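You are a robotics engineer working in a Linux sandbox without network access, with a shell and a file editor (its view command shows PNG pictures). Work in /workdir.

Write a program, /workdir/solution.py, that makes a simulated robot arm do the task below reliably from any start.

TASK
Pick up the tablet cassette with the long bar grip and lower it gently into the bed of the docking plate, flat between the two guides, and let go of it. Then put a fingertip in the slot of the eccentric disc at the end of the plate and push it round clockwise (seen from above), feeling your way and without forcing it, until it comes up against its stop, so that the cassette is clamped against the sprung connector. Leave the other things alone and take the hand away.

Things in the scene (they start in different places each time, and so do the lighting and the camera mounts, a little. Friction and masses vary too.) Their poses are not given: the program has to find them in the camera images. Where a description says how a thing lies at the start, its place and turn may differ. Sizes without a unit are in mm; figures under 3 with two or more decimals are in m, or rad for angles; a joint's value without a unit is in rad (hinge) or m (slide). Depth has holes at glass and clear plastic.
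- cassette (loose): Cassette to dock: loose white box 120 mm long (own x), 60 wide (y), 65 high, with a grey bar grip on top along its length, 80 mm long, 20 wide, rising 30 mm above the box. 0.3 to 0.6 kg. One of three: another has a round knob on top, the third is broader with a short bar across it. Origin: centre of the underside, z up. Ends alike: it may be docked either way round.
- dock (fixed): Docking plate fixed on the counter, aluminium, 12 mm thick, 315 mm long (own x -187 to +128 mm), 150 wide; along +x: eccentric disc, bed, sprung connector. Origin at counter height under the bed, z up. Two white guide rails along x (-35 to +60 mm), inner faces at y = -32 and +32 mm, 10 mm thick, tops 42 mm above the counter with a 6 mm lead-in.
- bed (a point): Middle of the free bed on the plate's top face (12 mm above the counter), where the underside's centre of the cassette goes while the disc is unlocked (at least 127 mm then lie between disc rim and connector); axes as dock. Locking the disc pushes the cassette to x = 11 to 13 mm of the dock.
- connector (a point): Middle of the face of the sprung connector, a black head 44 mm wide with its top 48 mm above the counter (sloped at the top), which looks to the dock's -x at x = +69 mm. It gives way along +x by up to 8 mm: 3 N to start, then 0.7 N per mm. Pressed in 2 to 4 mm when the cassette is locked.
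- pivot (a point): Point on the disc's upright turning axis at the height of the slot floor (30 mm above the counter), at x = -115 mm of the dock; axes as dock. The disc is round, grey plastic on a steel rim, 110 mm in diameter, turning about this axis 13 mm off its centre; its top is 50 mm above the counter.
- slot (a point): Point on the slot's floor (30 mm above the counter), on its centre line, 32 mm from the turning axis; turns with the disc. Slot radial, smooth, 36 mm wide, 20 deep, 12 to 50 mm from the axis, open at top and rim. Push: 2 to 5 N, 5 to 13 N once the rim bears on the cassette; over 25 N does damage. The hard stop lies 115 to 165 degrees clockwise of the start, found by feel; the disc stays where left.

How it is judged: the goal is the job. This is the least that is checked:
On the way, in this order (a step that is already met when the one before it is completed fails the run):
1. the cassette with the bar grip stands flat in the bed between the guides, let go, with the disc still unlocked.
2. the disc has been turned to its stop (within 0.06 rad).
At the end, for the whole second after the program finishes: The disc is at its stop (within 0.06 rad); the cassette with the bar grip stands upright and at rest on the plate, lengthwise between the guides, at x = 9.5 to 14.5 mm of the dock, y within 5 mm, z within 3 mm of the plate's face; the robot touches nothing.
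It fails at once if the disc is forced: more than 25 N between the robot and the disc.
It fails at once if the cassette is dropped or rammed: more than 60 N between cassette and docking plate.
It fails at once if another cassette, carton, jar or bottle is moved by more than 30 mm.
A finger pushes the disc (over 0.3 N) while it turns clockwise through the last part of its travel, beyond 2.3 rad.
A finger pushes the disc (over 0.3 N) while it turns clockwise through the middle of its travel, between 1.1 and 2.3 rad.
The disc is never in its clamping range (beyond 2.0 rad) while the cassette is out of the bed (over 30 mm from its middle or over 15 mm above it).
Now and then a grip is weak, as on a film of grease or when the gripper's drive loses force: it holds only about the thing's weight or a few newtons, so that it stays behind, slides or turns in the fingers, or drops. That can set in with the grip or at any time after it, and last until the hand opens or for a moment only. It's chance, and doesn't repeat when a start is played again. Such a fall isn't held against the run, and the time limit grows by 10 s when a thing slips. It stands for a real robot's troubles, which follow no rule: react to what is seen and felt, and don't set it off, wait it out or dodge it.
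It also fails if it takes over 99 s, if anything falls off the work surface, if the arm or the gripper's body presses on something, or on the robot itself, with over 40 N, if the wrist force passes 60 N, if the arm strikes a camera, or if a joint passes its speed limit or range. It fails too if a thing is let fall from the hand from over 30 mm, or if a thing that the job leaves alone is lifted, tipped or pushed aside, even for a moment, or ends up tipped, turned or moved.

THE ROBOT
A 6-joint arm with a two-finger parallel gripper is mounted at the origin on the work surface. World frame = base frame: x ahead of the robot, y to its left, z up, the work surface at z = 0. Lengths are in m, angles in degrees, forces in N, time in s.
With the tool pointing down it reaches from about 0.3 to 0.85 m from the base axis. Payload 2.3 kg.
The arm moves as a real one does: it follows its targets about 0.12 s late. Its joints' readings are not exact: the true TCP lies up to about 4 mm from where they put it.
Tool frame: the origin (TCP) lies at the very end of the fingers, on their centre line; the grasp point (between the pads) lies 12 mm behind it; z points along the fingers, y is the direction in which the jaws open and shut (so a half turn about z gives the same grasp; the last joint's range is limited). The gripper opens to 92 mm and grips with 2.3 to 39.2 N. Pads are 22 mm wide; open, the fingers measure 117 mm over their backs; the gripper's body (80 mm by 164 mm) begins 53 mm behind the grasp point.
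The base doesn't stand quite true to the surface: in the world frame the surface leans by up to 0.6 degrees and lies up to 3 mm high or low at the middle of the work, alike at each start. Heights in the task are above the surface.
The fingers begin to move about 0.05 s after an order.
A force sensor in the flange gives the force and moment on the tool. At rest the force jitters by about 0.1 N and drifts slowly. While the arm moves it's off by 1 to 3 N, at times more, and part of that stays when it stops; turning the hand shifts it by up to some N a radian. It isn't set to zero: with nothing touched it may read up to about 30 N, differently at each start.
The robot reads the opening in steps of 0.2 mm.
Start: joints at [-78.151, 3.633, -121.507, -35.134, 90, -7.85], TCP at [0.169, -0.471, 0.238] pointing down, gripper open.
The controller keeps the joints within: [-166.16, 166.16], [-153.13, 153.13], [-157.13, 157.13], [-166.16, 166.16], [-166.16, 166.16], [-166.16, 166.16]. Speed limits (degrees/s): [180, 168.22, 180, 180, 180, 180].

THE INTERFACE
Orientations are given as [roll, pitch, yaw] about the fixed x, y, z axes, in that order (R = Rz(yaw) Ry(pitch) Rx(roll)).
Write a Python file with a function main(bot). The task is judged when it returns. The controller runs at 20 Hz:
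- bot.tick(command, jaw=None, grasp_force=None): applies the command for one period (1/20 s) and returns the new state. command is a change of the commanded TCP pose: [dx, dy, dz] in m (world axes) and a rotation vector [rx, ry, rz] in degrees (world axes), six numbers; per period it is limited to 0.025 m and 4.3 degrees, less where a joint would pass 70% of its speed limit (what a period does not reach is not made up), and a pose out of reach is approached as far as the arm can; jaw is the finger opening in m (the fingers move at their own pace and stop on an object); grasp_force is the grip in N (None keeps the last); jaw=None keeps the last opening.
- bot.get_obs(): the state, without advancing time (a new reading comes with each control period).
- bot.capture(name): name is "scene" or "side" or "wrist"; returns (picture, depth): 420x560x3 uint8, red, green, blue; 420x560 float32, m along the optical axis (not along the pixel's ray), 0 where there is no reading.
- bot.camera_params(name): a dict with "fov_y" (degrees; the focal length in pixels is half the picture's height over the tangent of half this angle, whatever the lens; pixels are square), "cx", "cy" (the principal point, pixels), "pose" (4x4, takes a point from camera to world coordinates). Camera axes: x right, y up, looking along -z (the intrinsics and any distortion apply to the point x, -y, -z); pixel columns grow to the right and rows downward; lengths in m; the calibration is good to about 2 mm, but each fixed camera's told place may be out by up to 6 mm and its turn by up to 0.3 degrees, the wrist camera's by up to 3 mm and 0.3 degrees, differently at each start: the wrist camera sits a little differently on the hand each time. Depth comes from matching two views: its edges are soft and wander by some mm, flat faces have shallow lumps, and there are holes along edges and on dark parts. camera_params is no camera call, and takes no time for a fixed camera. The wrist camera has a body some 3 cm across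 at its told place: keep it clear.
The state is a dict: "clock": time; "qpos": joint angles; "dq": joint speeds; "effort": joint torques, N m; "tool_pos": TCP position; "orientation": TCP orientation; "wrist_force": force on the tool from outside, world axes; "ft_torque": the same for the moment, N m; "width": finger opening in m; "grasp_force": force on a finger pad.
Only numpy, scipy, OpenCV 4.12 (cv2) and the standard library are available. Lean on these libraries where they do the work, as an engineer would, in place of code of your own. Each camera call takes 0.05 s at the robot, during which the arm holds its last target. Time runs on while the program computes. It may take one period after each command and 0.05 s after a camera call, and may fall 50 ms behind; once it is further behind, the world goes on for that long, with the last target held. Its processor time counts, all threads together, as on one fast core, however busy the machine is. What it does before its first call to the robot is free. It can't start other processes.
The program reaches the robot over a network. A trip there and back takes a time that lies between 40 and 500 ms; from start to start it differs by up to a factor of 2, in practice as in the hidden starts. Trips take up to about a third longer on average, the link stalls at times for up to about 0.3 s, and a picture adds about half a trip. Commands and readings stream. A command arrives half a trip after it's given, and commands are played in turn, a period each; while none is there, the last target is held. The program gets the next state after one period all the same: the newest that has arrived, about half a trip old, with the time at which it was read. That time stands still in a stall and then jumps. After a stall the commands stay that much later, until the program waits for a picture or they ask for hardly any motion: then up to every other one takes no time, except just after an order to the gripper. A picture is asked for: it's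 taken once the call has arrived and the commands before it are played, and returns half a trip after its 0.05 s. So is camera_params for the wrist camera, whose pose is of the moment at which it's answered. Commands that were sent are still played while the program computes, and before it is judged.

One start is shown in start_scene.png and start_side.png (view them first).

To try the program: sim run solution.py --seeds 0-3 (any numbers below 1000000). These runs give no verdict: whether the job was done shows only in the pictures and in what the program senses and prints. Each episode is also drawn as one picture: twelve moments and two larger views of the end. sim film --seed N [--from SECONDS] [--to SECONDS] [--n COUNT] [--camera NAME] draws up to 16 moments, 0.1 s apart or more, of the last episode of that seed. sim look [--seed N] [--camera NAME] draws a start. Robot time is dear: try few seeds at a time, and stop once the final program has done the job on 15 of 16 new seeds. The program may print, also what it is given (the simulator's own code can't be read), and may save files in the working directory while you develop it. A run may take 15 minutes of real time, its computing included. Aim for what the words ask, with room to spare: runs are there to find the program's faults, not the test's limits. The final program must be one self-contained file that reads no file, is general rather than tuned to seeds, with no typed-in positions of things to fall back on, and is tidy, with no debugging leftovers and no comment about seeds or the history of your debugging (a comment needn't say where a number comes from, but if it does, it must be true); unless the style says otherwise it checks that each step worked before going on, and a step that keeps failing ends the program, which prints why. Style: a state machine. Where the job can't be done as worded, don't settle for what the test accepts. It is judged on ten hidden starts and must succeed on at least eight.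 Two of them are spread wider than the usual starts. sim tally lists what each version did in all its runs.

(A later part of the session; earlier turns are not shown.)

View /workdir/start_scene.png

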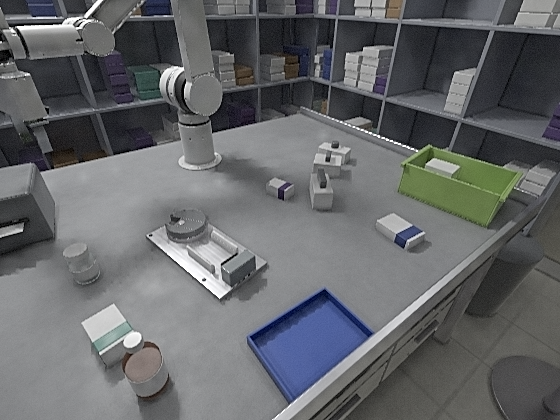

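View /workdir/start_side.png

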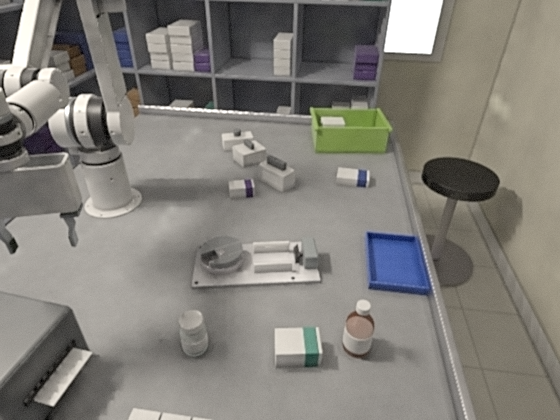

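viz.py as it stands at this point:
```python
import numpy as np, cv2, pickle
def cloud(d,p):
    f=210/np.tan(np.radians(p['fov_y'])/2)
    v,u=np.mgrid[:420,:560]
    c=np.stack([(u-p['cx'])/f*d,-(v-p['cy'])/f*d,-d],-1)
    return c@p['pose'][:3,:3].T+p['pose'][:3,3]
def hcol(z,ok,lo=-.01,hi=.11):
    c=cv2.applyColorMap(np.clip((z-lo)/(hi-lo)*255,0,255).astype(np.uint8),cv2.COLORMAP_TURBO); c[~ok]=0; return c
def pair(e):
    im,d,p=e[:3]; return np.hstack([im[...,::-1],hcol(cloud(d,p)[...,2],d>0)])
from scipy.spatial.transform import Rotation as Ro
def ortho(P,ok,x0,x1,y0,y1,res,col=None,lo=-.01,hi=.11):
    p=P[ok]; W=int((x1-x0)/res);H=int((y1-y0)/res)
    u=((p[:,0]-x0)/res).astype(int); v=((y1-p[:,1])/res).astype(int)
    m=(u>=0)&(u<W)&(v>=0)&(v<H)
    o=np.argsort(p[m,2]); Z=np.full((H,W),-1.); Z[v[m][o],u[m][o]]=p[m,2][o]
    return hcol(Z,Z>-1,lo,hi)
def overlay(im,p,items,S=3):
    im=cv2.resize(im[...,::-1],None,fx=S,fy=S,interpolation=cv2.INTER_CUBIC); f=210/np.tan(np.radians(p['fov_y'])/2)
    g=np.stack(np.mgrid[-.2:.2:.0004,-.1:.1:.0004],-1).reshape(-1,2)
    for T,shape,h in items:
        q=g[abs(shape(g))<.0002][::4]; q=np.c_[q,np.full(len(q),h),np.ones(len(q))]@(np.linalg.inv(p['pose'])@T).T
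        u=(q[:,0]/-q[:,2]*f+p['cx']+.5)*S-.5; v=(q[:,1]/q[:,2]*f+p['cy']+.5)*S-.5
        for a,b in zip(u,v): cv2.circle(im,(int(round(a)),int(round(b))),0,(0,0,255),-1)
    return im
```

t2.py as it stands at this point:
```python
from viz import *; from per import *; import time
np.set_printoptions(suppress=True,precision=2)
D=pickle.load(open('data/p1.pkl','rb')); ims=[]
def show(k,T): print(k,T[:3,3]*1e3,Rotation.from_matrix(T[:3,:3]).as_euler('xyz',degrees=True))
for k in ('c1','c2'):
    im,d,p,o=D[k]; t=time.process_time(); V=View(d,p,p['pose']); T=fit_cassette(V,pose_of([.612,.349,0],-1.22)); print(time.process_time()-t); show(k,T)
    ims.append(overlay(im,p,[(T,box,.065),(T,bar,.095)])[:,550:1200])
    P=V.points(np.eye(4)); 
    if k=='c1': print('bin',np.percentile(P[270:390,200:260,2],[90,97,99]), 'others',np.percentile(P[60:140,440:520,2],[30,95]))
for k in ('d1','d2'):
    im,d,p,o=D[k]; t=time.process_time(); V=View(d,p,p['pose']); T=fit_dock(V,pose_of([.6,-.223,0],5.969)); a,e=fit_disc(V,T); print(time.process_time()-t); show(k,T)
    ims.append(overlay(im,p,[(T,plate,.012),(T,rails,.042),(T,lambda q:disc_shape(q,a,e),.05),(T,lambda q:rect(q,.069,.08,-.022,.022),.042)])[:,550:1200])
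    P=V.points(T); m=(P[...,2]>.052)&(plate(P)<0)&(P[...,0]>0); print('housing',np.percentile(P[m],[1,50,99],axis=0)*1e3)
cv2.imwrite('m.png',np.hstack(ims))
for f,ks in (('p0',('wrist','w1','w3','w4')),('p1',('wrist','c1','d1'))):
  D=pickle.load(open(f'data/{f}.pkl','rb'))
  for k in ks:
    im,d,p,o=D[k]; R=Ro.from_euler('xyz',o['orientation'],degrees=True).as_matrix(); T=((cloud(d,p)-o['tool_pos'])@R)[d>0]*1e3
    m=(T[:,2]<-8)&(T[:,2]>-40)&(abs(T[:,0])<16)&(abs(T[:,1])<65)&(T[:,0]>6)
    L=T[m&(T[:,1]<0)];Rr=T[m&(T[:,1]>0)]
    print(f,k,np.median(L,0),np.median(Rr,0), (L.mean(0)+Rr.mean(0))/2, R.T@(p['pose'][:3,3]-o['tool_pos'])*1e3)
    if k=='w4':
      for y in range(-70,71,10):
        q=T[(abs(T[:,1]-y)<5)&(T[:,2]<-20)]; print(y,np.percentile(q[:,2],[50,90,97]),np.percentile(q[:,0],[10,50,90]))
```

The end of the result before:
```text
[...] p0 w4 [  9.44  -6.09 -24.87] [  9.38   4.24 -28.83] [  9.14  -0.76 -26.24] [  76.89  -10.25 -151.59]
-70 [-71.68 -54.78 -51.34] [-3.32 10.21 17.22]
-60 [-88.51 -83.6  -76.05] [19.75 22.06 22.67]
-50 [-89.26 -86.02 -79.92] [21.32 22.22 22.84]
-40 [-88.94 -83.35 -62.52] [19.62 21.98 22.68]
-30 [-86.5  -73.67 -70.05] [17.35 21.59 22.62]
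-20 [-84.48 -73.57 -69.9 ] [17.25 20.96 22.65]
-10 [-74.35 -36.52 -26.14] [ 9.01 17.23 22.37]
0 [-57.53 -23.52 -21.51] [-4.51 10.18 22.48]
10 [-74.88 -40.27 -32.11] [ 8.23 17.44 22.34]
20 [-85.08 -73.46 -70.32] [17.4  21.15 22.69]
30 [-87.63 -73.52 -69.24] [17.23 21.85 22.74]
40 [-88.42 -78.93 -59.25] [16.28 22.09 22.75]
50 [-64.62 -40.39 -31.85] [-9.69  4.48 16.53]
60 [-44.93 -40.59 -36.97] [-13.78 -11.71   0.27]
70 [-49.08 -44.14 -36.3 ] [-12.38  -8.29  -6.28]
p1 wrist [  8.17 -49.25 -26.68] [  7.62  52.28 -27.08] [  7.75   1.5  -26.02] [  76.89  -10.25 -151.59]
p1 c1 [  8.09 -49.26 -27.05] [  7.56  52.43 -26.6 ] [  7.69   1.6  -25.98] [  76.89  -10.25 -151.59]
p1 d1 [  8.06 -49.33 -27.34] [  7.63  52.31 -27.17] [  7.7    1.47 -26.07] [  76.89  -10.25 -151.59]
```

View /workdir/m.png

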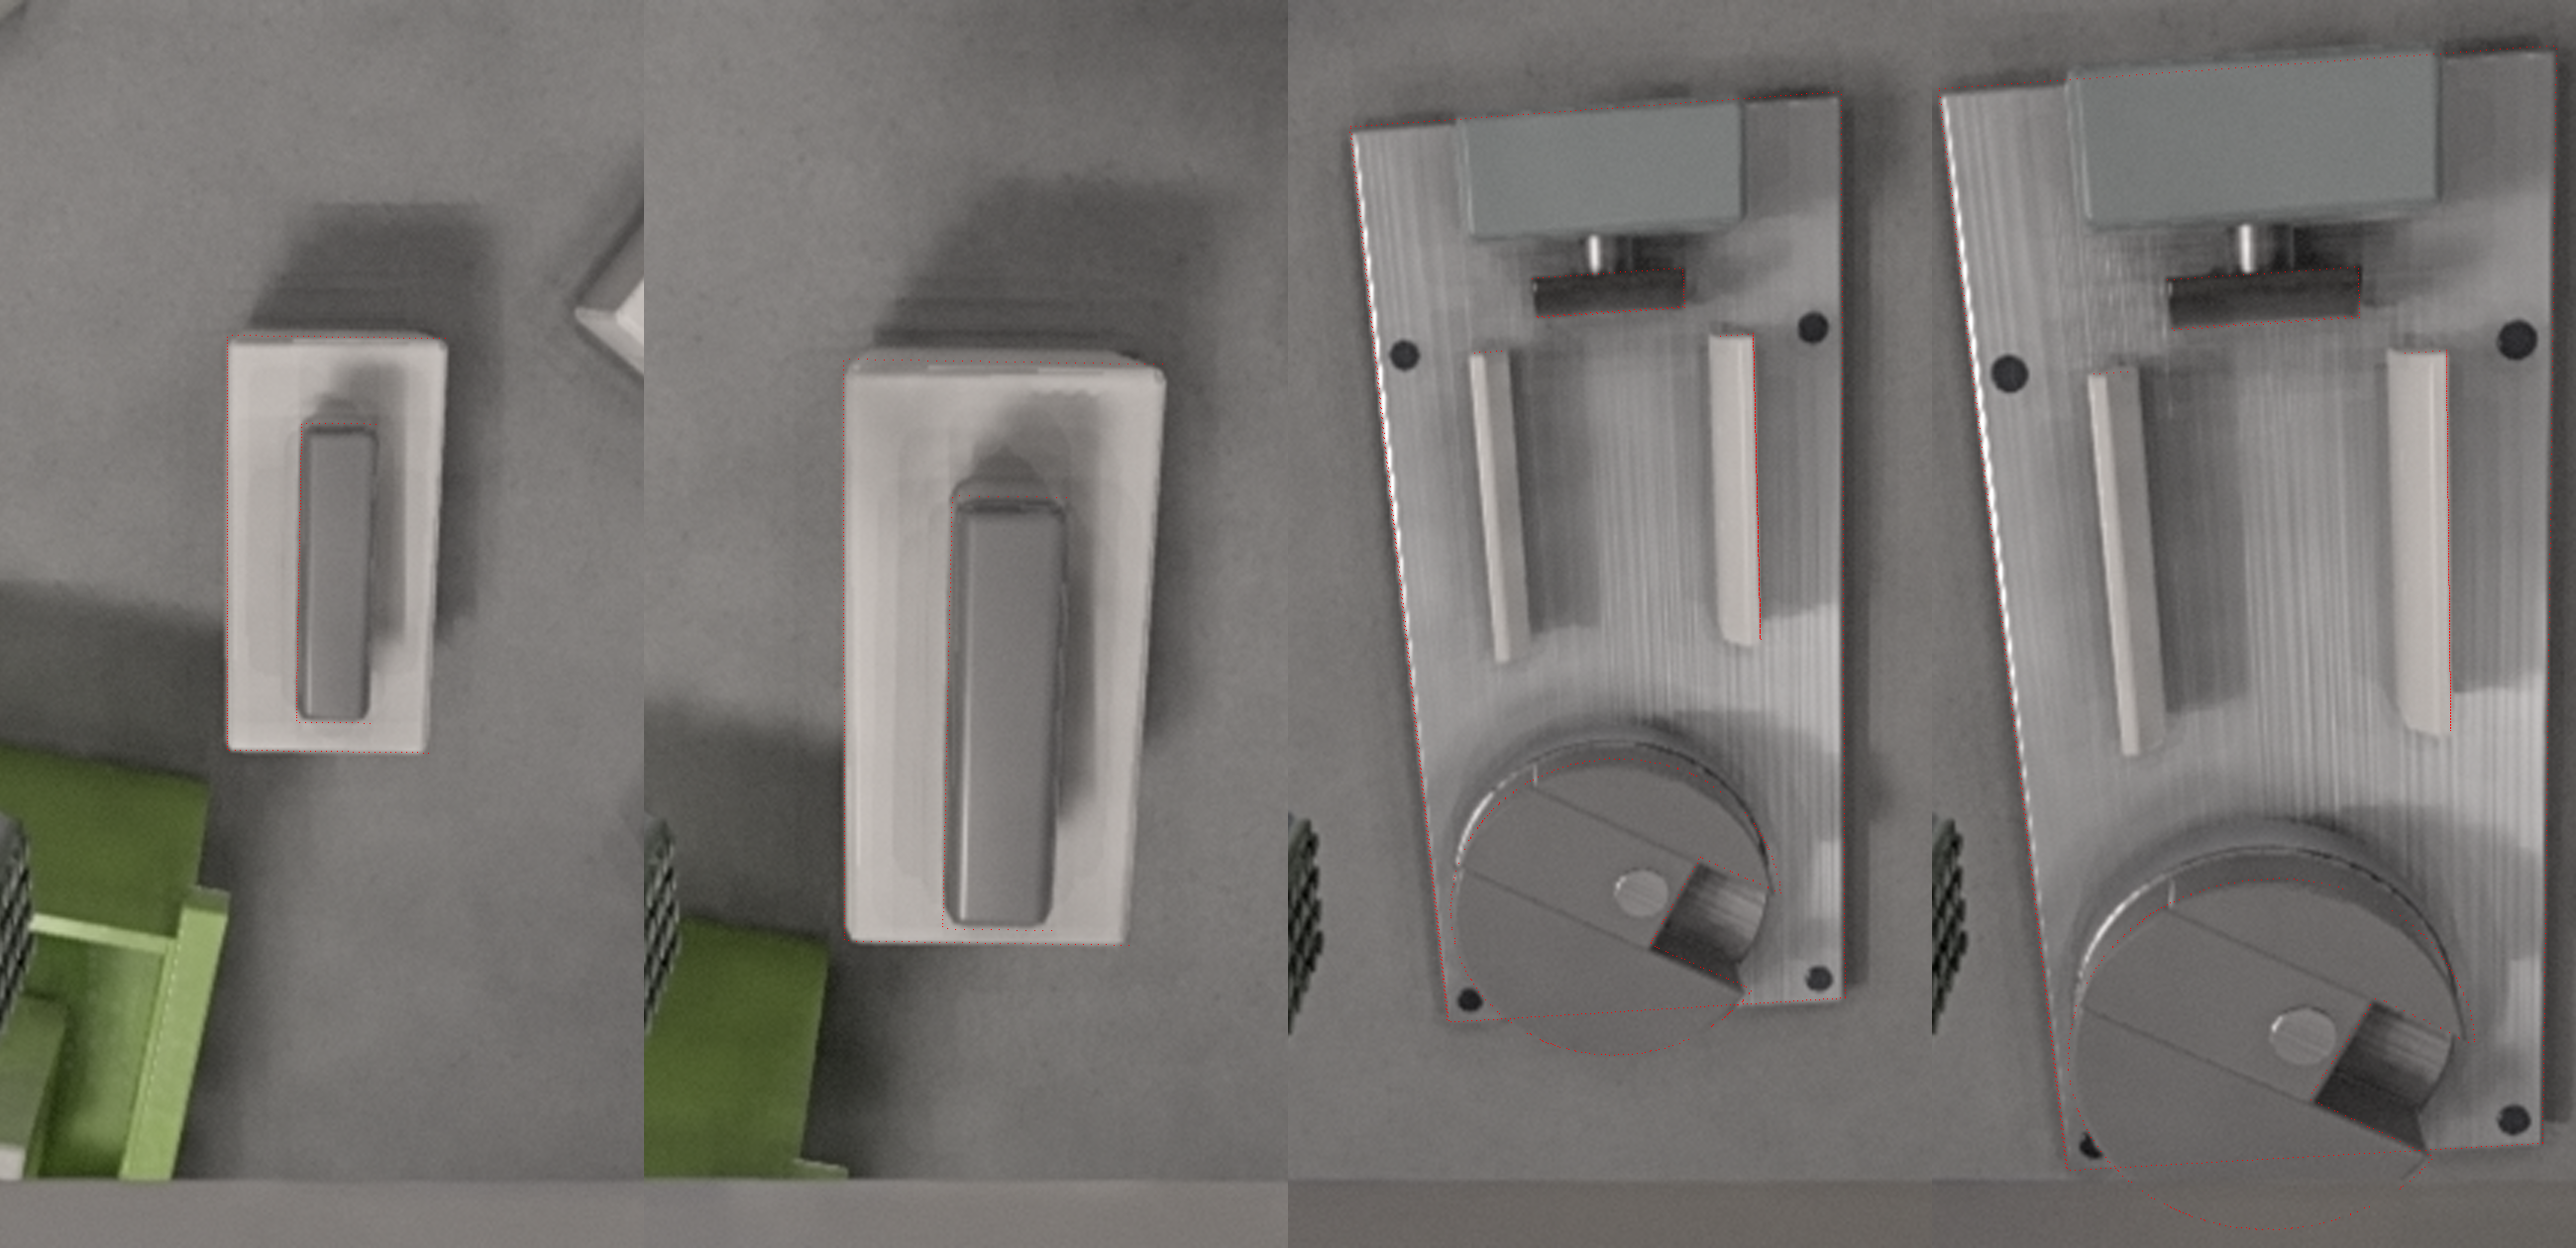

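```bash
cd /workdir; cat > solution.py <<'E'
"""Dock the bar-grip cassette and clamp it with the eccentric disc.

The fixed cameras give rough places and a map of obstacles, the wrist camera's depth gives
exact poses, and contacts are found with the wrist force sensor. Units are m, rad, N and s.
Poses are 4x4 matrices in the world frame unless a name says otherwise.
"""
from collections import Counter, deque
from enum import Enum, auto

import cv2
import numpy as np
from scipy import ndimage
from scipy.optimize import least_squares
from scipy.spatial.transform import Rotation

# The things, in their own frames.
BOX_TOP, BAR_TOP = 0.065, 0.095
BOX_WIDTH, BAR_WIDTH = 0.060, 0.020
PLATE_TOP, RAIL_TOP, DISC_TOP, SLOT_FLOOR = 0.012, 0.042, 0.050, 0.030
CONNECTOR_X = 0.069
PIVOT = np.array([-0.115, 0.0])
DISC_RADIUS, ECCENTRICITY, SLOT_HALF_WIDTH = 0.055, 0.013, 0.018
ECCENTRIC_LEAD = np.radians(115)        # the disc's centre lies this far clockwise of the slot
MIN_TURN, MAX_TURN = np.radians([115, 165])

# The hand.
PERIOD = 0.05
JAW_OPEN, JAW_APPROACH = 0.092, 0.046
FINGERTIP_HALF = np.array([0.011, 0.0085])   # shut fingertips, along tool x and y
FINGER_FACE_X = 0.009                   # where depth shows the fingers' camera side, tool x
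WRIST_RANGE = np.radians(150)
DOWN = np.diag([1.0, -1.0, -1.0, 1.0])  # turns a z-up frame into a tool frame pointing down

# How the job is done.
LOOK_HEIGHT = 0.24
GRIP_FORCE = 22.0
GRIP_HEIGHT = BOX_TOP + 0.008           # fingertips above the cassette's underside
CARRY_CLEARANCE = 0.025
PUSH_RADIUS = 0.035
PUSH_HEIGHT = SLOT_FLOOR + 0.008
CELL = 0.005
MAX_TRIES = 4


class StepFailed(Exception):
    """A step did not work; the state machine goes on at `retry`."""

    def __init__(self, reason, retry):
        super().__init__(reason)
        self.retry = retry


class State(Enum):
    SURVEY = auto()
    MEASURE_DOCK = auto()
    FIND_CASSETTE = auto()
    GRASP = auto()
    CARRY = auto()
    SEAT = auto()
    RECOVER = auto()
    CHECK_SEAT = auto()
    ENTER_SLOT = auto()
    TURN = auto()
    CHECK_LOCK = auto()
    DONE = auto()
    FAILED = auto()


# ---------------------------------------------------------------- geometry

def pose(x=0.0, y=0.0, z=0.0, yaw=0.0, pitch=0.0, roll=0.0):
    T = np.eye(4)
    T[:3, :3] = Rotation.from_euler("xyz", [roll, pitch, yaw]).as_matrix()
    T[:3, 3] = x, y, z
    return T


def relative(frame, T):
    return np.linalg.inv(frame) @ T


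def raised(T, dz):
    return pose(z=dz) @ T


def at_height(T, z):
    return raised(T, z - T[2, 3])


def yaw_of(T):
    return np.arctan2(T[1, 0], T[0, 0])


def tilt_of(T):
    return np.arccos(np.clip(T[2, 2], -1, 1))


def wrap(angle):
    return (angle + np.pi) % (2 * np.pi) - np.pi


def unit(angle):
    return np.array([np.cos(angle), np.sin(angle)])


def into(p, x, y, yaw):
    """Plane points p, as seen from the plane frame (x, y, yaw)."""
    c, s = unit(yaw)
    return (p - [x, y]) @ np.array([[c, -s], [s, c]])


def difference(start, goal):
    """Shift and rotation vector, in world axes, that take start to goal."""
    return goal[:3, 3] - start[:3, 3], Rotation.from_matrix(goal[:3, :3] @ start[:3, :3].T).as_rotvec()


def fit_plane(points, bands):
    """Plane z = ax + by + c through the points near z = 0, by ever narrower bands."""
    A = np.c_[points[:, :2], np.ones(len(points))]
    plane = np.zeros(3)
    for band in bands:
        near = np.abs(A @ plane - points[:, 2]) < band
        if near.sum() > 30:
            plane = np.linalg.lstsq(A[near], points[near, 2], rcond=None)[0]
    return plane


# Outlines seen from above, as signed distances (negative inside).

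def rect(p, x0, x1, y0, y1):
    dx = np.abs(p[..., 0] - (x0 + x1) / 2) - (x1 - x0) / 2
    dy = np.abs(p[..., 1] - (y0 + y1) / 2) - (y1 - y0) / 2
    return np.hypot(np.maximum(dx, 0), np.maximum(dy, 0)) + np.minimum(np.maximum(dx, dy), 0)


def circle(p, centre, radius):
    return np.hypot(p[..., 0] - centre[0], p[..., 1] - centre[1]) - radius


def box(p):
    return rect(p, -0.060, 0.060, -0.030, 0.030)


def bar(p):
    return rect(p, -0.040, 0.040, -0.010, 0.010)


def plate(p):
    return rect(p, -0.187, 0.128, -0.075, 0.075)


def rails(p):
    return np.minimum(rect(p, -0.035, 0.060, 0.032, 0.042), rect(p, -0.035, 0.060, -0.042, -0.032))


def disc_centre(slot_angle):
    return PIVOT + ECCENTRICITY * unit(slot_angle - ECCENTRIC_LEAD)


def disc(p, slot_angle):
    slot = rect(into(p, *PIVOT, slot_angle), 0.012, 0.1, -SLOT_HALF_WIDTH, SLOT_HALF_WIDTH)
    return np.maximum(circle(p, disc_centre(slot_angle), DISC_RADIUS), -slot)


def box_lid(p):
    return (box(p) < -0.003) & (bar(p) > 0.005)


def box_surround(p):
    return (box(p) > 0.008) & (box(p) < 0.022)


# Templates for the rough search: (height, tolerance, region) for each level.
DOCK_LEVELS = [
    (0.0, 0.007, lambda p: (plate(p) > 0.004) & (plate(p) < 0.025)),
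    (PLATE_TOP, 0.006, lambda p: (plate(p) < 0) & (p[..., 0] < 0.06) & (rails(p) > 0.004)
     & (circle(p, PIVOT, 0.06) > 0)),
    (RAIL_TOP - 0.004, 0.015, lambda p: rails(p) < 0.001),
    (DISC_TOP, 0.008, lambda p: circle(p, PIVOT, 0.045) < 0)]
CASSETTE_LEVELS = [
    (0.0, 0.055, box_surround),
    (BOX_TOP, 0.010, box_lid),
    (BAR_TOP - 0.003, 0.012, lambda p: bar(p) < 0)]


# ---------------------------------------------------------------- vision

class View:
    """One depth picture with the camera's pose."""

    def __init__(self, depth, lens, camera):
        focal = depth.shape[0] / 2 / np.tan(np.radians(lens["fov_y"]) / 2)
        row, col = np.indices(depth.shape, np.float32)
        self.rays = np.dstack([(col - lens["cx"]) / focal, (lens["cy"] - row) / focal,
                               -np.ones_like(row)]).astype(np.float32)
        self.valid = depth > 0
        gap, nearest = ndimage.distance_transform_edt(~self.valid, return_indices=True)
        self.usable = gap <= 3
        self.depth = cv2.medianBlur(depth[tuple(nearest)], 3)
        self.camera = camera

    def grid(self, frame):
        """Each pixel's point in the given frame."""
        return cv2.transform(self.rays * self.depth[..., None], relative(frame, self.camera)[:3])

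    def points(self, frame=np.eye(4), stride=1):
        return self.grid(frame)[::stride, ::stride][self.valid[::stride, ::stride]]

    def outline(self, frame, top, cut):
        """Sight lines past the edges of things `top` high: their (x, y) at `top` and at `cut`."""
        camera = relative(frame, self.camera)
        z = self.grid(frame)[..., 2]
        rays = []
        for a, b in ((np.s_[1:], np.s_[:-1]), (np.s_[:, 1:], np.s_[:, :-1])):
            edge = (((z[a] > cut) != (z[b] > cut)) & (np.maximum(z[a], z[b]) < top + 0.008)
                    & self.usable[a] & self.usable[b])
            rays.append((self.rays[a][edge] + self.rays[b][edge]) / 2)
        rays = np.vstack(rays) @ camera[:3, :3].T
        return np.stack([camera[:2, 3] + rays[:, :2] * (h - camera[2, 3]) / rays[:, 2:] for h in (top, cut)])

    def level(self, frame, height, region, bands):
        """The frame, tilted and raised so that the face seen in `region` lies at `height`."""
        p = self.points(frame, 2)
        a, b, c = fit_plane(p[region(p)] - [0, 0, height], bands)
        return frame @ pose(z=height + c, pitch=-np.arctan(a), roll=np.arctan(b)) @ pose(z=-height)

    def align(self, frame, parts, gate):
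        """The frame, shifted and turned so that each part's (shape, top, cut) meets its edges."""
        edges = [self.outline(frame, top, cut) for _, top, cut in parts]
        edges = [e[:, np.abs(shape(e).min(0)) < gate] for e, (shape, _, _) in zip(edges, parts)]

        def misfit(v):      # v: x, y, yaw, then how much each outline is swollen by soft edges
            return np.concatenate([shape(into(e, *v[:3])).min(0) - swell
                                   for (shape, _, _), e, swell in zip(parts, edges, v[3:])] + [v[3:]])

        x, y, yaw = least_squares(misfit, np.zeros(3 + len(parts)), loss="cauchy", f_scale=0.0015,
                                  x_scale=[1, 1, 15] + [1] * len(parts), max_nfev=15).x[:3]
        return frame @ pose(x, y, yaw=yaw)

    def coverage(self, frame, height, region):
        """The share of `region` in which a face is seen at `height`."""
        p = self.points(frame)
        cells = np.stack(np.mgrid[-50:50, -50:50], -1) * 0.004 + 0.002
        seen = np.histogram2d(*p[np.abs(p[:, 2] - height) < 0.004, :2].T, 100, [[-0.2, 0.2]] * 2)[0]
        return np.mean(seen[region(cells)] > 0)


class HeightMap:
    """Heights above the counter on a grid in the world's x and y."""

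    def __init__(self, points):
        self.origin = points[:, :2].min(0)
        self.z = np.full(self.index(points).max(0) + 1, -1, np.float32)
        self.update(points)

    def index(self, points):
        return np.round((points[:, :2] - self.origin) / CELL).astype(int)

    def places(self):
        return self.origin + np.stack(np.indices(self.z.shape), -1) * CELL

    def update(self, points):
        """Replace what is known of the cells that the points fall in."""
        ij = self.index(points)
        inside = np.all((ij >= 0) & (ij < self.z.shape), axis=1)
        cells = tuple(ij[inside].T)
        self.z[cells] = -1
        np.maximum.at(self.z, cells, points[inside, 2].astype(np.float32))

    def search(self, levels, radius, yaws, count):
        """The best matches of a template, as (score, x, y, yaw)."""
        n = int(radius / CELL)
        patch = np.stack(np.mgrid[-n:n + 1, -n:n + 1], -1) * CELL
        votes = [np.where(self.z > -1, 1.5 * np.exp(-np.square(np.square((self.z - h) / tol))) - 0.5, 0)
                 for h, tol, _ in levels]
        best, best_yaw = np.full(self.z.shape, -1, np.float32), np.zeros(self.z.shape)
        for yaw in yaws:
            masks = [region(into(patch, 0, 0, yaw)).astype(np.float32) for _, _, region in levels]
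            score = np.mean([cv2.filter2D(v, -1, m / m.sum(), borderType=cv2.BORDER_CONSTANT)
                             for v, m in zip(votes, masks)], axis=0)
            best_yaw[score > best] = yaw
            best = np.maximum(best, score)
        found, places = [], self.places()
        for _ in range(count):
            cell = np.unravel_index(best.argmax(), best.shape)
            found.append((best[cell], *places[cell], best_yaw[cell]))
            best[circle(places, places[cell], 0.07) < 0] = -1
        return found

    def highest_between(self, start, end, radius, ignoring):
        """The highest thing within `radius` of a straight path, a cassette at `ignoring` apart."""
        places = self.places()
        along = into(places, *start, np.arctan2(*(end - start)[::-1]))
        near = rect(along, 0, np.linalg.norm(end - start), 0, 0) < radius
        near &= box(into(places, *ignoring[:2, 3], yaw_of(ignoring))) > 0.012
        return self.z[near].max()


def fit_dock(view, guess):
    """The dock's exact pose, or None if the picture doesn't show it there."""
    dock = guess
    for gate in (0.02, 0.01, 0.005):
        dock = view.level(dock, PLATE_TOP, lambda p: plate(p) < -0.005, (0.008, 0.004, 0.003))
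        dock = view.align(dock, [(plate, PLATE_TOP, 0.006), (rails, RAIL_TOP, 0.027)], gate)
    match = min(view.coverage(dock, DISC_TOP, lambda p: circle(p, PIVOT, 0.04) < 0),
                view.coverage(dock, PLATE_TOP, lambda p: rect(p, -0.03, 0.06, -0.025, 0.025) < 0),
                2 * view.coverage(dock, RAIL_TOP - 0.002, lambda p: rails(p) < 0))
    return dock if match > 0.6 else None


def fit_slot(view, dock):
    """The slot's direction in the dock's frame, or None if it isn't seen."""
    edges = view.outline(dock, DISC_TOP, 0.040)
    edges = edges[:, circle(edges[0], PIVOT, 0.072) < 0]
    p = view.points(dock)
    floor = p[(np.abs(p[:, 2] - SLOT_FLOOR) < 0.003) & (circle(p, PIVOT, 0.038) < 0), :2]
    if len(floor) < 60 or edges.shape[1] < 100:
        return None
    rough = np.arctan2(*(np.median(floor, axis=0) - PIVOT)[::-1])
    fit = least_squares(lambda v: disc(edges - v[1:3], v[0]).min(0) - v[3], [rough, 0, 0, 0],
                        loss="cauchy", f_scale=0.0015, x_scale=[30, 1, 1, 1], max_nfev=20)
    return fit.x[0] if np.median(np.abs(fit.fun)) < 0.002 else None


def fit_cassette(view, guess):
    """The bar-grip cassette's exact pose, or None if the picture doesn't show it there."""
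    found = guess
    for gate in (0.015, 0.008, 0.005):
        found = view.level(found, BOX_TOP, box_lid, (0.015, 0.006, 0.003))
        found = view.align(found, [(box, BOX_TOP, 0.052), (bar, BAR_TOP, 0.080)], gate)
    match = (min(view.coverage(found, BOX_TOP, box_lid), view.coverage(found, BAR_TOP, lambda p: bar(p) < -0.002))
             - 2 * view.coverage(found, BOX_TOP, box_surround))
    return found if match > 0.4 else None


def bar_guesses(points):
    """Cassette poses, level or tilted, under each ridge that is about the size of the bar."""
    heights = HeightMap(points)
    nearest = ndimage.distance_transform_edt(heights.z <= -1, return_distances=False, return_indices=True)
    z = heights.z[tuple(nearest)]
    ridges = cv2.morphologyEx(z, cv2.MORPH_TOPHAT, cv2.getStructuringElement(cv2.MORPH_ELLIPSE, (9, 9)))
    labels, count = ndimage.label((ridges > 0.015) & (heights.z > 0.07))
    cells = tuple(heights.index(points).T)
    owner = np.where(points[:, 2] > z[cells] - 0.004, labels[cells], 0)
    for label in range(1, count + 1):
        ridge = points[owner == label]
        if len(ridge) < 150:
            continue
        middle = ridge.mean(0)
        spread, axes = np.linalg.eigh(np.cov(ridge.T))
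        if not 0.055 < np.sqrt(12 * spread[2]) < 0.1:
            continue
        along = axes[:, 2]
        for roll in np.radians([0, 18, -18, 36, -36]):
            yield (pose(*middle, np.arctan2(along[1], along[0]), -np.arcsin(along[2]), roll)
                   @ pose(z=-BAR_TOP))


# ---------------------------------------------------------------- robot

class Arm:
    """Motion, force readings and wrist pictures over a link with delay."""

    def __init__(self, bot):
        self.bot = bot
        self.state = bot.get_obs()
        self.target = self.tool
        self.fresh = True
        self.forces = deque([self.state["wrist_force"]], maxlen=6)
        self.lens = bot.camera_params("wrist")
        self.mount = relative(self.tool, np.array(self.lens["pose"]))

    @property
    def tool(self):
        return pose(*self.state["tool_pos"], *np.radians(self.state["orientation"])[::-1])

    def force(self, samples=2):
        return np.mean(list(self.forces)[-samples:], axis=0)

    def step(self, shift=np.zeros(3), turn=np.zeros(3), jaw=None):
        before = self.state["clock"]
        self.state = self.bot.tick([*shift, *np.degrees(turn)], jaw=jaw, grasp_force=GRIP_FORCE)
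        self.fresh = self.state["clock"] > before
        if self.fresh:
            self.forces.append(self.state["wrist_force"])
        self.target = pose(*shift) @ self.target
        self.target[:3, :3] = Rotation.from_rotvec(turn).as_matrix() @ self.target[:3, :3]

    def pause(self, readings=6):
        while readings:
            self.step()
            readings -= self.fresh

    def glide(self, goal, speed=0.25, jaw=None, watch=lambda: None):
        """Send a smooth straight move at a mean `speed`, calling `watch` after each period."""
        shift, turn = difference(self.target, goal)
        distance, angle = np.linalg.norm(shift), np.linalg.norm(turn)
        duration = max(distance / speed, np.sqrt(distance / 0.2), angle / 0.85, np.sqrt(angle / 1.5), 0.15)
        progress = (1 - np.cos(np.linspace(0, np.pi, int(np.ceil(duration / PERIOD)) + 1))) / 2
        for share in np.diff(progress):
            self.step(shift * share, turn * share, jaw)
            watch()

    def settle(self, watch=lambda: None):
        """Wait until the arm stands at its target, and count further moves from there."""
        calm = 0
        for waited in range(40):
            self.step()
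            watch()
            shift, turn = difference(self.tool, self.target)
            there = np.linalg.norm(shift) < 0.003 and np.linalg.norm(turn) < 0.01
            calm = calm + self.fresh if there and np.abs(self.state["dq"]).max() < 0.8 else 0
            if calm >= 2 and waited >= 5:
                break
        self.target = self.tool

    def move(self, goal, speed=0.25, jaw=None, watch=lambda: None):
        self.glide(goal, speed, jaw, watch)
        self.settle(watch)

    def feel(self, goal, speed, zero, limit, watch=lambda: None):
        """Creep to `goal`, waiting while no readings come. False if `limit` is felt first."""
        while True:
            shift = goal[:3, 3] - self.target[:3, 3]
            left = np.linalg.norm(shift)
            if limit(self.force() - zero):
                return False
            if left < 1e-6:
                return True
            self.step(shift * min(1, speed * PERIOD / left) * self.fresh)
            watch()

    def set_jaw(self, opening):
        """Move the fingers and wait until they have stopped."""
        self.step(jaw=opening)
        self.pause(6)
        still = 0
        while still < 2:
            width = self.state["width"]
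            self.pause(1)
            still = still + 1 if abs(self.state["width"] - width) < 0.0005 else 0

    def look(self):
        _, depth = self.bot.capture("wrist")
        self.state = self.bot.get_obs()
        return View(depth, self.lens, self.tool @ self.mount)

    def calibrate_camera(self):
        """Correct the wrist camera's place on the hand by where it sees the open fingers."""
        p = self.look().points(self.tool)
        p = p[(rect(p, 0.0, 0.018, -0.065, 0.065) < 0) & (np.abs(p[:, 2] + 0.024) < 0.016)]
        fingers = [p[p[:, 1] * side > 0.03] for side in (1, -1)]
        if min(map(len, fingers)) < 200:
            return False
        faces = [f[f[:, 0] > np.percentile(f[:, 0], 90) - 0.003] for f in fingers]
        x, y, _ = np.mean([np.median(f, axis=0) for f in faces], axis=0)
        print("cal", x, y)
        self.mount = pose(FINGER_FACE_X - x, -y) @ self.mount
        return True

    def either_way(self, frame, near_yaw):
        """`frame` or its half turn: the one nearer `near_yaw` that the last joint can reach."""
        bearing = np.arctan2(frame[1, 3], frame[0, 3])
        return min((frame, frame @ pose(yaw=np.pi)),
                   key=lambda T: (abs(wrap(bearing - yaw_of(T))) > WRIST_RANGE, abs(wrap(yaw_of(T) - near_yaw))))


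# ---------------------------------------------------------------- the job

class Job:
    """One method per state; each returns the next state or raises StepFailed."""

    def __init__(self, bot):
        self.bot = bot
        self.arm = Arm(bot)
        self.counter = None         # the counter's plane
        self.heights = None
        self.leads = []             # rough cassette poses, likeliest first
        self.dock = None
        self.cassette = None
        self.in_hand = None         # the cassette in the tool frame
        self.start_angle = None     # the slot's direction in the dock's frame, before turning
        self.slot_angle = None

    def run(self):
        state, failures = State.SURVEY, Counter()
        while state not in (State.DONE, State.FAILED):
            print(f"{self.arm.state['clock']:5.1f} s  {state.name}")
            try:
                state = getattr(self, state.name.lower())()
            except StepFailed as failure:
                failures[state] += 1
                print(f"         {state.name} failed: {failure}")
                state = failure.retry if failures[state] < MAX_TRIES else State.FAILED
                if state is State.FAILED:
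                    print(f"Giving up: {failure}")
        if state is State.DONE:
            print("Done: the cassette is docked and the disc is at its stop.")

    # Helpers

    def above_counter(self, points):
        return points - np.outer(points[:, :2] @ self.counter[:2] + self.counter[2], [0, 0, 1])

    def counter_height(self, xy):
        return self.counter @ [*xy, 1]

    def look_from(self, place):
        """Hover with the hand open, note the obstacles seen and return the picture."""
        goal = pose(*place[:2, 3], LOOK_HEIGHT, yaw_of(place)) @ DOWN
        if self.arm.target[2, 3] < 0.16:
            self.arm.glide(at_height(self.arm.target, 0.17))
        self.arm.move(goal, 0.3, JAW_OPEN)
        view = self.arm.look()
        self.heights.update(self.scenery(view))
        return view

    def scenery(self, view):
        """A wrist picture's points without the hand, as heights above the counter."""
        points = view.points(stride=2)
        return self.above_counter(points[points[:, 2] < self.arm.tool[2, 3] - 0.06])

    def over_dock(self, x, y, z):
        """An upright frame at a point of the dock, turned as the hand is while it works there."""
        T = pose(*(self.dock @ [x, y, z, 1])[:3], yaw_of(self.dock))
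        return self.arm.either_way(T, np.arctan2(self.dock[1, 3], self.dock[0, 3]))

    def look_at_dock(self):
        return self.look_from(self.over_dock(-0.02, 0, 0))

    def bed(self):
        """Where the cassette goes: midway between the disc's rim and the connector."""
        rim = disc_centre(self.start_angle)[0] + DISC_RADIUS
        return self.over_dock((rim + CONNECTOR_X) / 2, 0, PLATE_TOP)

    def is_seated(self, cassette):
        T = relative(self.dock, cassette)
        print("   seat?", np.round(T[:3, 3] * 1e3, 1), np.degrees([yaw_of(T), tilt_of(T)]))
        return (-0.012 < T[0, 3] < 0.016 and abs(T[1, 3]) < 0.005 and abs(T[2, 3] - PLATE_TOP) < 0.003
                and abs(T[1, 0]) < 0.07 and tilt_of(T) < np.radians(2.5))

    def spot_cassette(self, view, guess):
        """The cassette's pose in a picture: near the guess if it is there, else anywhere."""
        found = fit_cassette(view, guess)
        if found is None:
            others = (raised(g, self.counter_height(g[:2, 3])) for g in bar_guesses(self.scenery(view)))
            found = next((f for f in (fit_cassette(view, g) for g in others) if f is not None), None)
        return found

    def watch_grip(self):
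        if self.arm.state["width"] < BAR_WIDTH - 0.005:
            self.cassette = self.arm.tool @ self.in_hand
            raise StepFailed("the cassette has left the fingers", State.RECOVER)

    def measure_in_hand(self):
        """See how the cassette sits in the fingers now."""
        view = self.arm.look()
        self.cassette = self.arm.tool @ self.in_hand
        for slide, pitch in ((0, 0), (0.012, 0), (0.006, 0.3), (0.006, -0.3)):
            guess = self.cassette @ pose(z=BAR_TOP - 0.01 - slide, pitch=pitch) @ pose(z=0.01 - BAR_TOP)
            found = fit_cassette(view, guess)
            if found is not None and (relative(found, self.arm.tool)[2, 3] < BAR_TOP):
                self.cassette, self.in_hand = found, relative(self.arm.tool, found)
                print("   hand", np.round(self.in_hand[:3, 3] * 1e3, 1), Rotation.from_matrix((DOWN @ self.in_hand)[:3, :3]).as_euler("xyz", degrees=True), self.arm.state["width"])
                return
        raise StepFailed("the cassette is not seen in the fingers", State.RECOVER)

    def holding_at(self, cassette):
        """The tool pose that puts the held cassette at the given pose."""
        return cassette @ np.linalg.inv(self.in_hand)

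    def fingertip(self):
        return relative(self.dock, self.arm.tool)[:2, 3] - PIVOT

    def pushed_slot_angle(self):
        """The slot's direction while the fingertips lie against its clockwise wall."""
        tip = self.fingertip()
        angle = bearing = np.arctan2(tip[1], tip[0])
        for _ in range(3):
            play = SLOT_HALF_WIDTH - FINGERTIP_HALF @ np.abs(unit(angle)[::-1])
            angle = bearing + np.arcsin(play / np.linalg.norm(tip))
        return angle

    def turned(self, slot_angle):
        return wrap(self.start_angle - slot_angle - np.pi / 2) + np.pi / 2

    def in_slot(self, angle, height=PUSH_HEIGHT):
        return self.over_dock(*(PIVOT + PUSH_RADIUS * unit(angle)), height) @ DOWN

    # States

    def survey(self):
        if not self.arm.calibrate_camera():
            raise StepFailed("the wrist camera doesn't show the fingers", State.SURVEY)
        clouds, planes = [], []
        for name in ("scene", "side"):
            lens = self.bot.camera_params(name)
            p = View(self.bot.capture(name)[1], lens, np.array(lens["pose"])).points()
            reach = np.hypot(p[:, 0], p[:, 1])
            p = p[(reach > 0.2) & (reach < 0.95) & (p[:, 0] > 0) & (p[:, 2] > -0.03) & (p[:, 2] < 0.21)]
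            self.counter = fit_plane(p[::10], (0.02, 0.01, 0.006, 0.005))
            planes.append(self.counter)
            clouds.append(self.above_counter(p))
        self.counter = np.mean(planes, axis=0)
        self.heights = HeightMap(np.vstack(clouds))

        def on_counter(x, y, yaw):
            return pose(x, y, self.counter_height((x, y)), yaw)

        (score, *dock), = self.heights.search(DOCK_LEVELS, 0.23, np.radians(np.arange(0, 360, 8)), 1)
        cassettes = self.heights.search(CASSETTE_LEVELS, 0.1, np.radians(np.arange(0, 180, 12)), 3)
        print("  ", score, np.round(dock, 3), np.round(cassettes, 3).tolist())
        if score < 0.4:
            raise StepFailed("the fixed cameras don't show the dock", State.SURVEY)
        self.dock = on_counter(*dock)
        self.leads = [on_counter(*found[1:]) for found in cassettes]
        return State.MEASURE_DOCK

    def measure_dock(self):
        view = self.look_at_dock()
        dock = fit_dock(view, self.dock)
        if dock is None:
            raise StepFailed("the wrist camera doesn't show the dock", State.MEASURE_DOCK)
        self.dock = dock
        self.start_angle = fit_slot(view, dock)
        if self.start_angle is None:
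            raise StepFailed("the slot is not seen", State.MEASURE_DOCK)
        print("   dock", dock[:3, 3], np.degrees([yaw_of(dock), self.start_angle]))
        return State.FIND_CASSETTE

    def find_cassette(self):
        lead = self.leads[0]
        view = self.look_from(self.arm.either_way(lead, yaw_of(self.bed())))
        found = self.spot_cassette(view, lead)
        if found is None:
            self.leads = self.leads[1:] + [lead]
            raise StepFailed("no upright cassette with the bar grip is seen", State.FIND_CASSETTE)
        self.cassette = found
        return State.CHECK_SEAT if self.is_seated(found) else State.GRASP

    def grasp(self):
        arm = self.arm
        self.cassette = arm.either_way(self.cassette, yaw_of(arm.tool))
        self.in_hand = np.linalg.inv(pose(z=GRIP_HEIGHT) @ DOWN)
        arm.move(self.holding_at(self.cassette @ pose(z=0.05)), jaw=JAW_OPEN)
        found = fit_cassette(arm.look(), self.cassette)
        if found is None:
            raise StepFailed("the cassette is not seen from close by", State.RECOVER)
        self.cassette = found
        zero = arm.force(4)
        arm.glide(self.holding_at(found @ pose(z=0.028)), jaw=JAW_APPROACH)
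        if not arm.feel(self.holding_at(found), 0.035, zero, lambda f: np.linalg.norm(f) > 6):
            raise StepFailed("the fingers met something on the way down", State.RECOVER)
        arm.set_jaw(0.0)
        if abs(arm.state["width"] - BAR_WIDTH) > 0.004:
            raise StepFailed("the fingers did not close on the bar", State.RECOVER)
        return State.CARRY

    def carry(self):
        arm, bed = self.arm, self.bed()
        obstacle = self.heights.highest_between(self.cassette[:2, 3], bed[:2, 3], 0.08, self.cassette)
        height = max(obstacle + self.counter_height(bed[:2, 3]), self.cassette[2, 3]) + CARRY_CLEARANCE
        print("   carry", height)
        arm.move(raised(arm.target, height - self.cassette[2, 3]), 0.12, watch=self.watch_grip)
        self.measure_in_hand()
        arm.glide(self.holding_at(pose(*self.cassette[:2, 3], height, yaw_of(self.cassette))), watch=self.watch_grip)
        arm.glide(self.holding_at(at_height(bed, height)), 0.2, watch=self.watch_grip)
        return State.SEAT

    def seat(self):
        arm, bed = self.arm, self.bed()
        entry = raised(bed, DISC_TOP - PLATE_TOP + 0.008)
        arm.move(self.holding_at(raised(entry, 0.012)), 0.1, watch=self.watch_grip)
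        self.measure_in_hand()
        arm.move(self.holding_at(entry), 0.05, watch=self.watch_grip)
        zero = arm.force(4)

        def contact(f):
            return f[2] > 3 or np.linalg.norm(f) > 10

        if arm.feel(self.holding_at(raised(bed, 0.004)), 0.014, zero, contact, self.watch_grip):
            arm.feel(self.holding_at(raised(bed, -0.004)), 0.002, zero, contact, self.watch_grip)
        arm.pause(3)
        self.measure_in_hand()
        print("   touch", arm.force() - zero, (arm.tool @ self.in_hand)[2, 3] - bed[2, 3])
        if not self.is_seated(self.cassette):
            arm.glide(raised(arm.target, entry[2, 3] + 0.012 - self.cassette[2, 3]), 0.05, watch=self.watch_grip)
            raise StepFailed("the cassette did not go down flat into the bed", State.SEAT)
        arm.set_jaw(JAW_APPROACH)
        return State.CHECK_SEAT

    def recover(self):
        self.arm.set_jaw(JAW_APPROACH)
        x, y = self.cassette[:2, 3]
        self.leads = [pose(x, y, self.counter_height((x, y)), yaw_of(self.cassette))]
        return State.FIND_CASSETTE

    def check_seat(self):
        view = self.look_at_dock()
        found = fit_cassette(view, self.cassette)
        if found is None or not self.is_seated(found):
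            raise StepFailed("the cassette does not stand in the bed", State.RECOVER)
        self.cassette = found
        self.slot_angle = fit_slot(view, self.dock)
        if self.slot_angle is None:
            raise StepFailed("the slot is not seen", State.CHECK_SEAT)
        print("   slot", np.degrees(self.slot_angle))
        return State.ENTER_SLOT

    def enter_slot(self):
        arm = self.arm
        arm.glide(self.in_slot(self.slot_angle, 0.13), jaw=0.0)
        arm.move(self.in_slot(self.slot_angle, DISC_TOP + 0.012), 0.12)
        arm.move(self.in_slot(self.slot_angle, DISC_TOP + 0.006))
        zero = arm.force(4)
        for height, speed in ((DISC_TOP - 0.005, 0.003), (PUSH_HEIGHT, 0.006)):
            if not arm.feel(self.in_slot(self.slot_angle, height), speed, zero, lambda f: np.linalg.norm(f) > 3.5):
                arm.glide(self.in_slot(self.slot_angle, DISC_TOP + 0.015))
                raise StepFailed("the fingertips missed the slot", State.CHECK_SEAT)
        arm.pause(8)
        return State.TURN

    def turn(self):
        arm = self.arm
        zero, angle = arm.force(5), self.slot_angle
        while True:
            slot = self.pushed_slot_angle()
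            turned = self.turned(slot)
            force = (arm.force() - zero) @ self.dock[:3, :3]
            push = force[:2] @ unit(slot + np.pi / 2)
            print("T", arm.state["clock"], np.round([np.degrees(self.turned(angle)), np.degrees(turned), push, force[:2] @ unit(slot), force[2]], 2))
            if np.linalg.norm(force) > 16 or turned > MAX_TURN + 0.2:
                break
            speed = 0.010 if turned < MIN_TURN - 0.2 else 0.0025
            angle -= speed * PERIOD / PUSH_RADIUS * arm.fresh
            arm.step(self.in_slot(angle)[:3, 3] - arm.target[:3, 3])
        for _ in range(10):
            arm.step()
            print("H", arm.state["clock"], np.degrees(self.turned(self.pushed_slot_angle())), np.round((arm.force(1) - zero) @ self.dock[:3, :3], 1))
        self.slot_angle = self.pushed_slot_angle()
        arm.glide(self.in_slot(self.slot_angle), 0.02)
        arm.glide(self.in_slot(self.slot_angle, DISC_TOP + 0.015), 0.04)
        return State.CHECK_LOCK

    def check_lock(self):
        view = self.look_at_dock()
        found = fit_cassette(view, self.cassette)
        slot = fit_slot(view, self.dock)
        self.is_seated(found)
        print("   end", np.degrees([self.turned(slot), self.turned(self.slot_angle), slot]))
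        return State.DONE


def main(bot):
    Job(bot).run()
E
cat > dev.py <<'E'
import sys, os, pickle, numpy as np
sys.path.insert(0,'/workdir')
import solution
class Log:
    def __init__(s,b): s.b=b; s.ticks=[]; s.pics=[]; s.par={}
    def tick(s,c,jaw=None,grasp_force=None):
        o=s.b.tick(c,jaw=jaw,grasp_force=grasp_force); s.ticks.append((c,jaw,o)); return o
    def get_obs(s): return s.b.get_obs()
    def camera_params(s,n): s.par[n]=s.b.camera_params(n); return s.par[n]
    def capture(s,n):
        r=s.b.capture(n); s.pics.append((n,*r,s.b.get_obs())); return r
def save(L,J):
    k=len(os.listdir('data')); print('log',k)
    pickle.dump(dict(ticks=L.ticks,pics=L.pics,par=L.par,mount=J.arm.mount,dock=J.dock,counter=J.counter,start=J.start_angle),open(f'data/r{k}.pkl','wb'))
def main(bot):
    L=Log(bot); J=solution.Job(L)
    try: J.run()
    finally: save(L,J)
E
cat > t3.py <<'E'
from viz import pickle; from solution import *; import time
D=pickle.load(open('data/p1.pkl','rb'))
for k in ('c1','c2'):
    V=View(D[k][1],D[k][2],D[k][2]['pose']); t=time.process_time(); print(fit_cassette(V,pose(.612,.349,0,-1.22))[:3,3],time.process_time()-t)
    p=V.points(stride=2); p=p[p[:,2]<.13]
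    for g in bar_guesses(p):
        f=fit_cassette(V,g); print(g[:3,3],None if f is None else f[:3,3])
for k in ('d1','d2'):
    V=View(D[k][1],D[k][2],D[k][2]['pose']); T=fit_dock(V,pose(.6,-.223,0,5.969)); print(T[:3,3],np.degrees(fit_slot(V,T)))
p=View(D['side'][1],D['side'][2],D['side'][2]['pose']).points(); m=(p[:,1]<-.5)&(p[:,0]>.1)&(p[:,0]<.5)&(p[:,2]>.05); print(np.percentile(p[m,2],[50,90,99]))
E
python3 t3.py
```

```text
[ 0.60889448  0.34467428 -0.00566805] 0.05589582400000004
[ 0.49977297  0.23177876 -0.02148208] None
[ 0.52770761  0.22275272 -0.01683271] None
[ 0.4718687   0.24089824 -0.01683271] None
[ 0.55293817  0.21470365 -0.0033397 ] None
[ 0.44672625  0.24921847 -0.0033397 ] None
[ 0.61001506  0.34239712 -0.00640438] [ 0.60889445  0.34467427 -0.00566805]
[ 0.58236236  0.33254103 -0.00175511] [ 0.60889443  0.34467427 -0.00566807]
[ 0.63762848  0.35236273 -0.00175511] [ 0.60888207  0.34467485 -0.0056656 ]
[0.55737722 0.32375924 0.01173759] [ 0.60236024  0.34294457 -0.00513226]
[0.66249962 0.36146236 0.01173759] None
[0.6129945  0.47443883 0.00793006] None
[0.58530142 0.4646969  0.01257956] None
[0.64066419 0.484247   0.01257956] None
[0.56029573 0.45597482 0.02607293] None
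[0.66560199 0.49316132 0.02607293] None
[ 0.60975452  0.34476668 -0.00428202] 0.054600213000000064
[ 0.611115    0.34173801 -0.00469001] [ 0.60975452  0.34476668 -0.00428204]
[ 5.83338859e-01  3.32235517e-01 -4.04371299e-05] [ 0.60975451  0.34476667 -0.00428202]
[ 6.38876598e-01  3.51282902e-01 -4.04371299e-05] [ 0.60975452  0.34476668 -0.00428202]
[0.5582671  0.3237056  0.01345316] [ 0.61217788  0.34582165 -0.0036706 ]
[0.66390616 0.35993587 0.01345316] None
[ 0.59791611 -0.22908184 -0.00556496] -119.26665886921087
[ 0.59742914 -0.22885726 -0.00502823] -119.57761542412022
[0.12280609 0.14487906 0.14668514]
```

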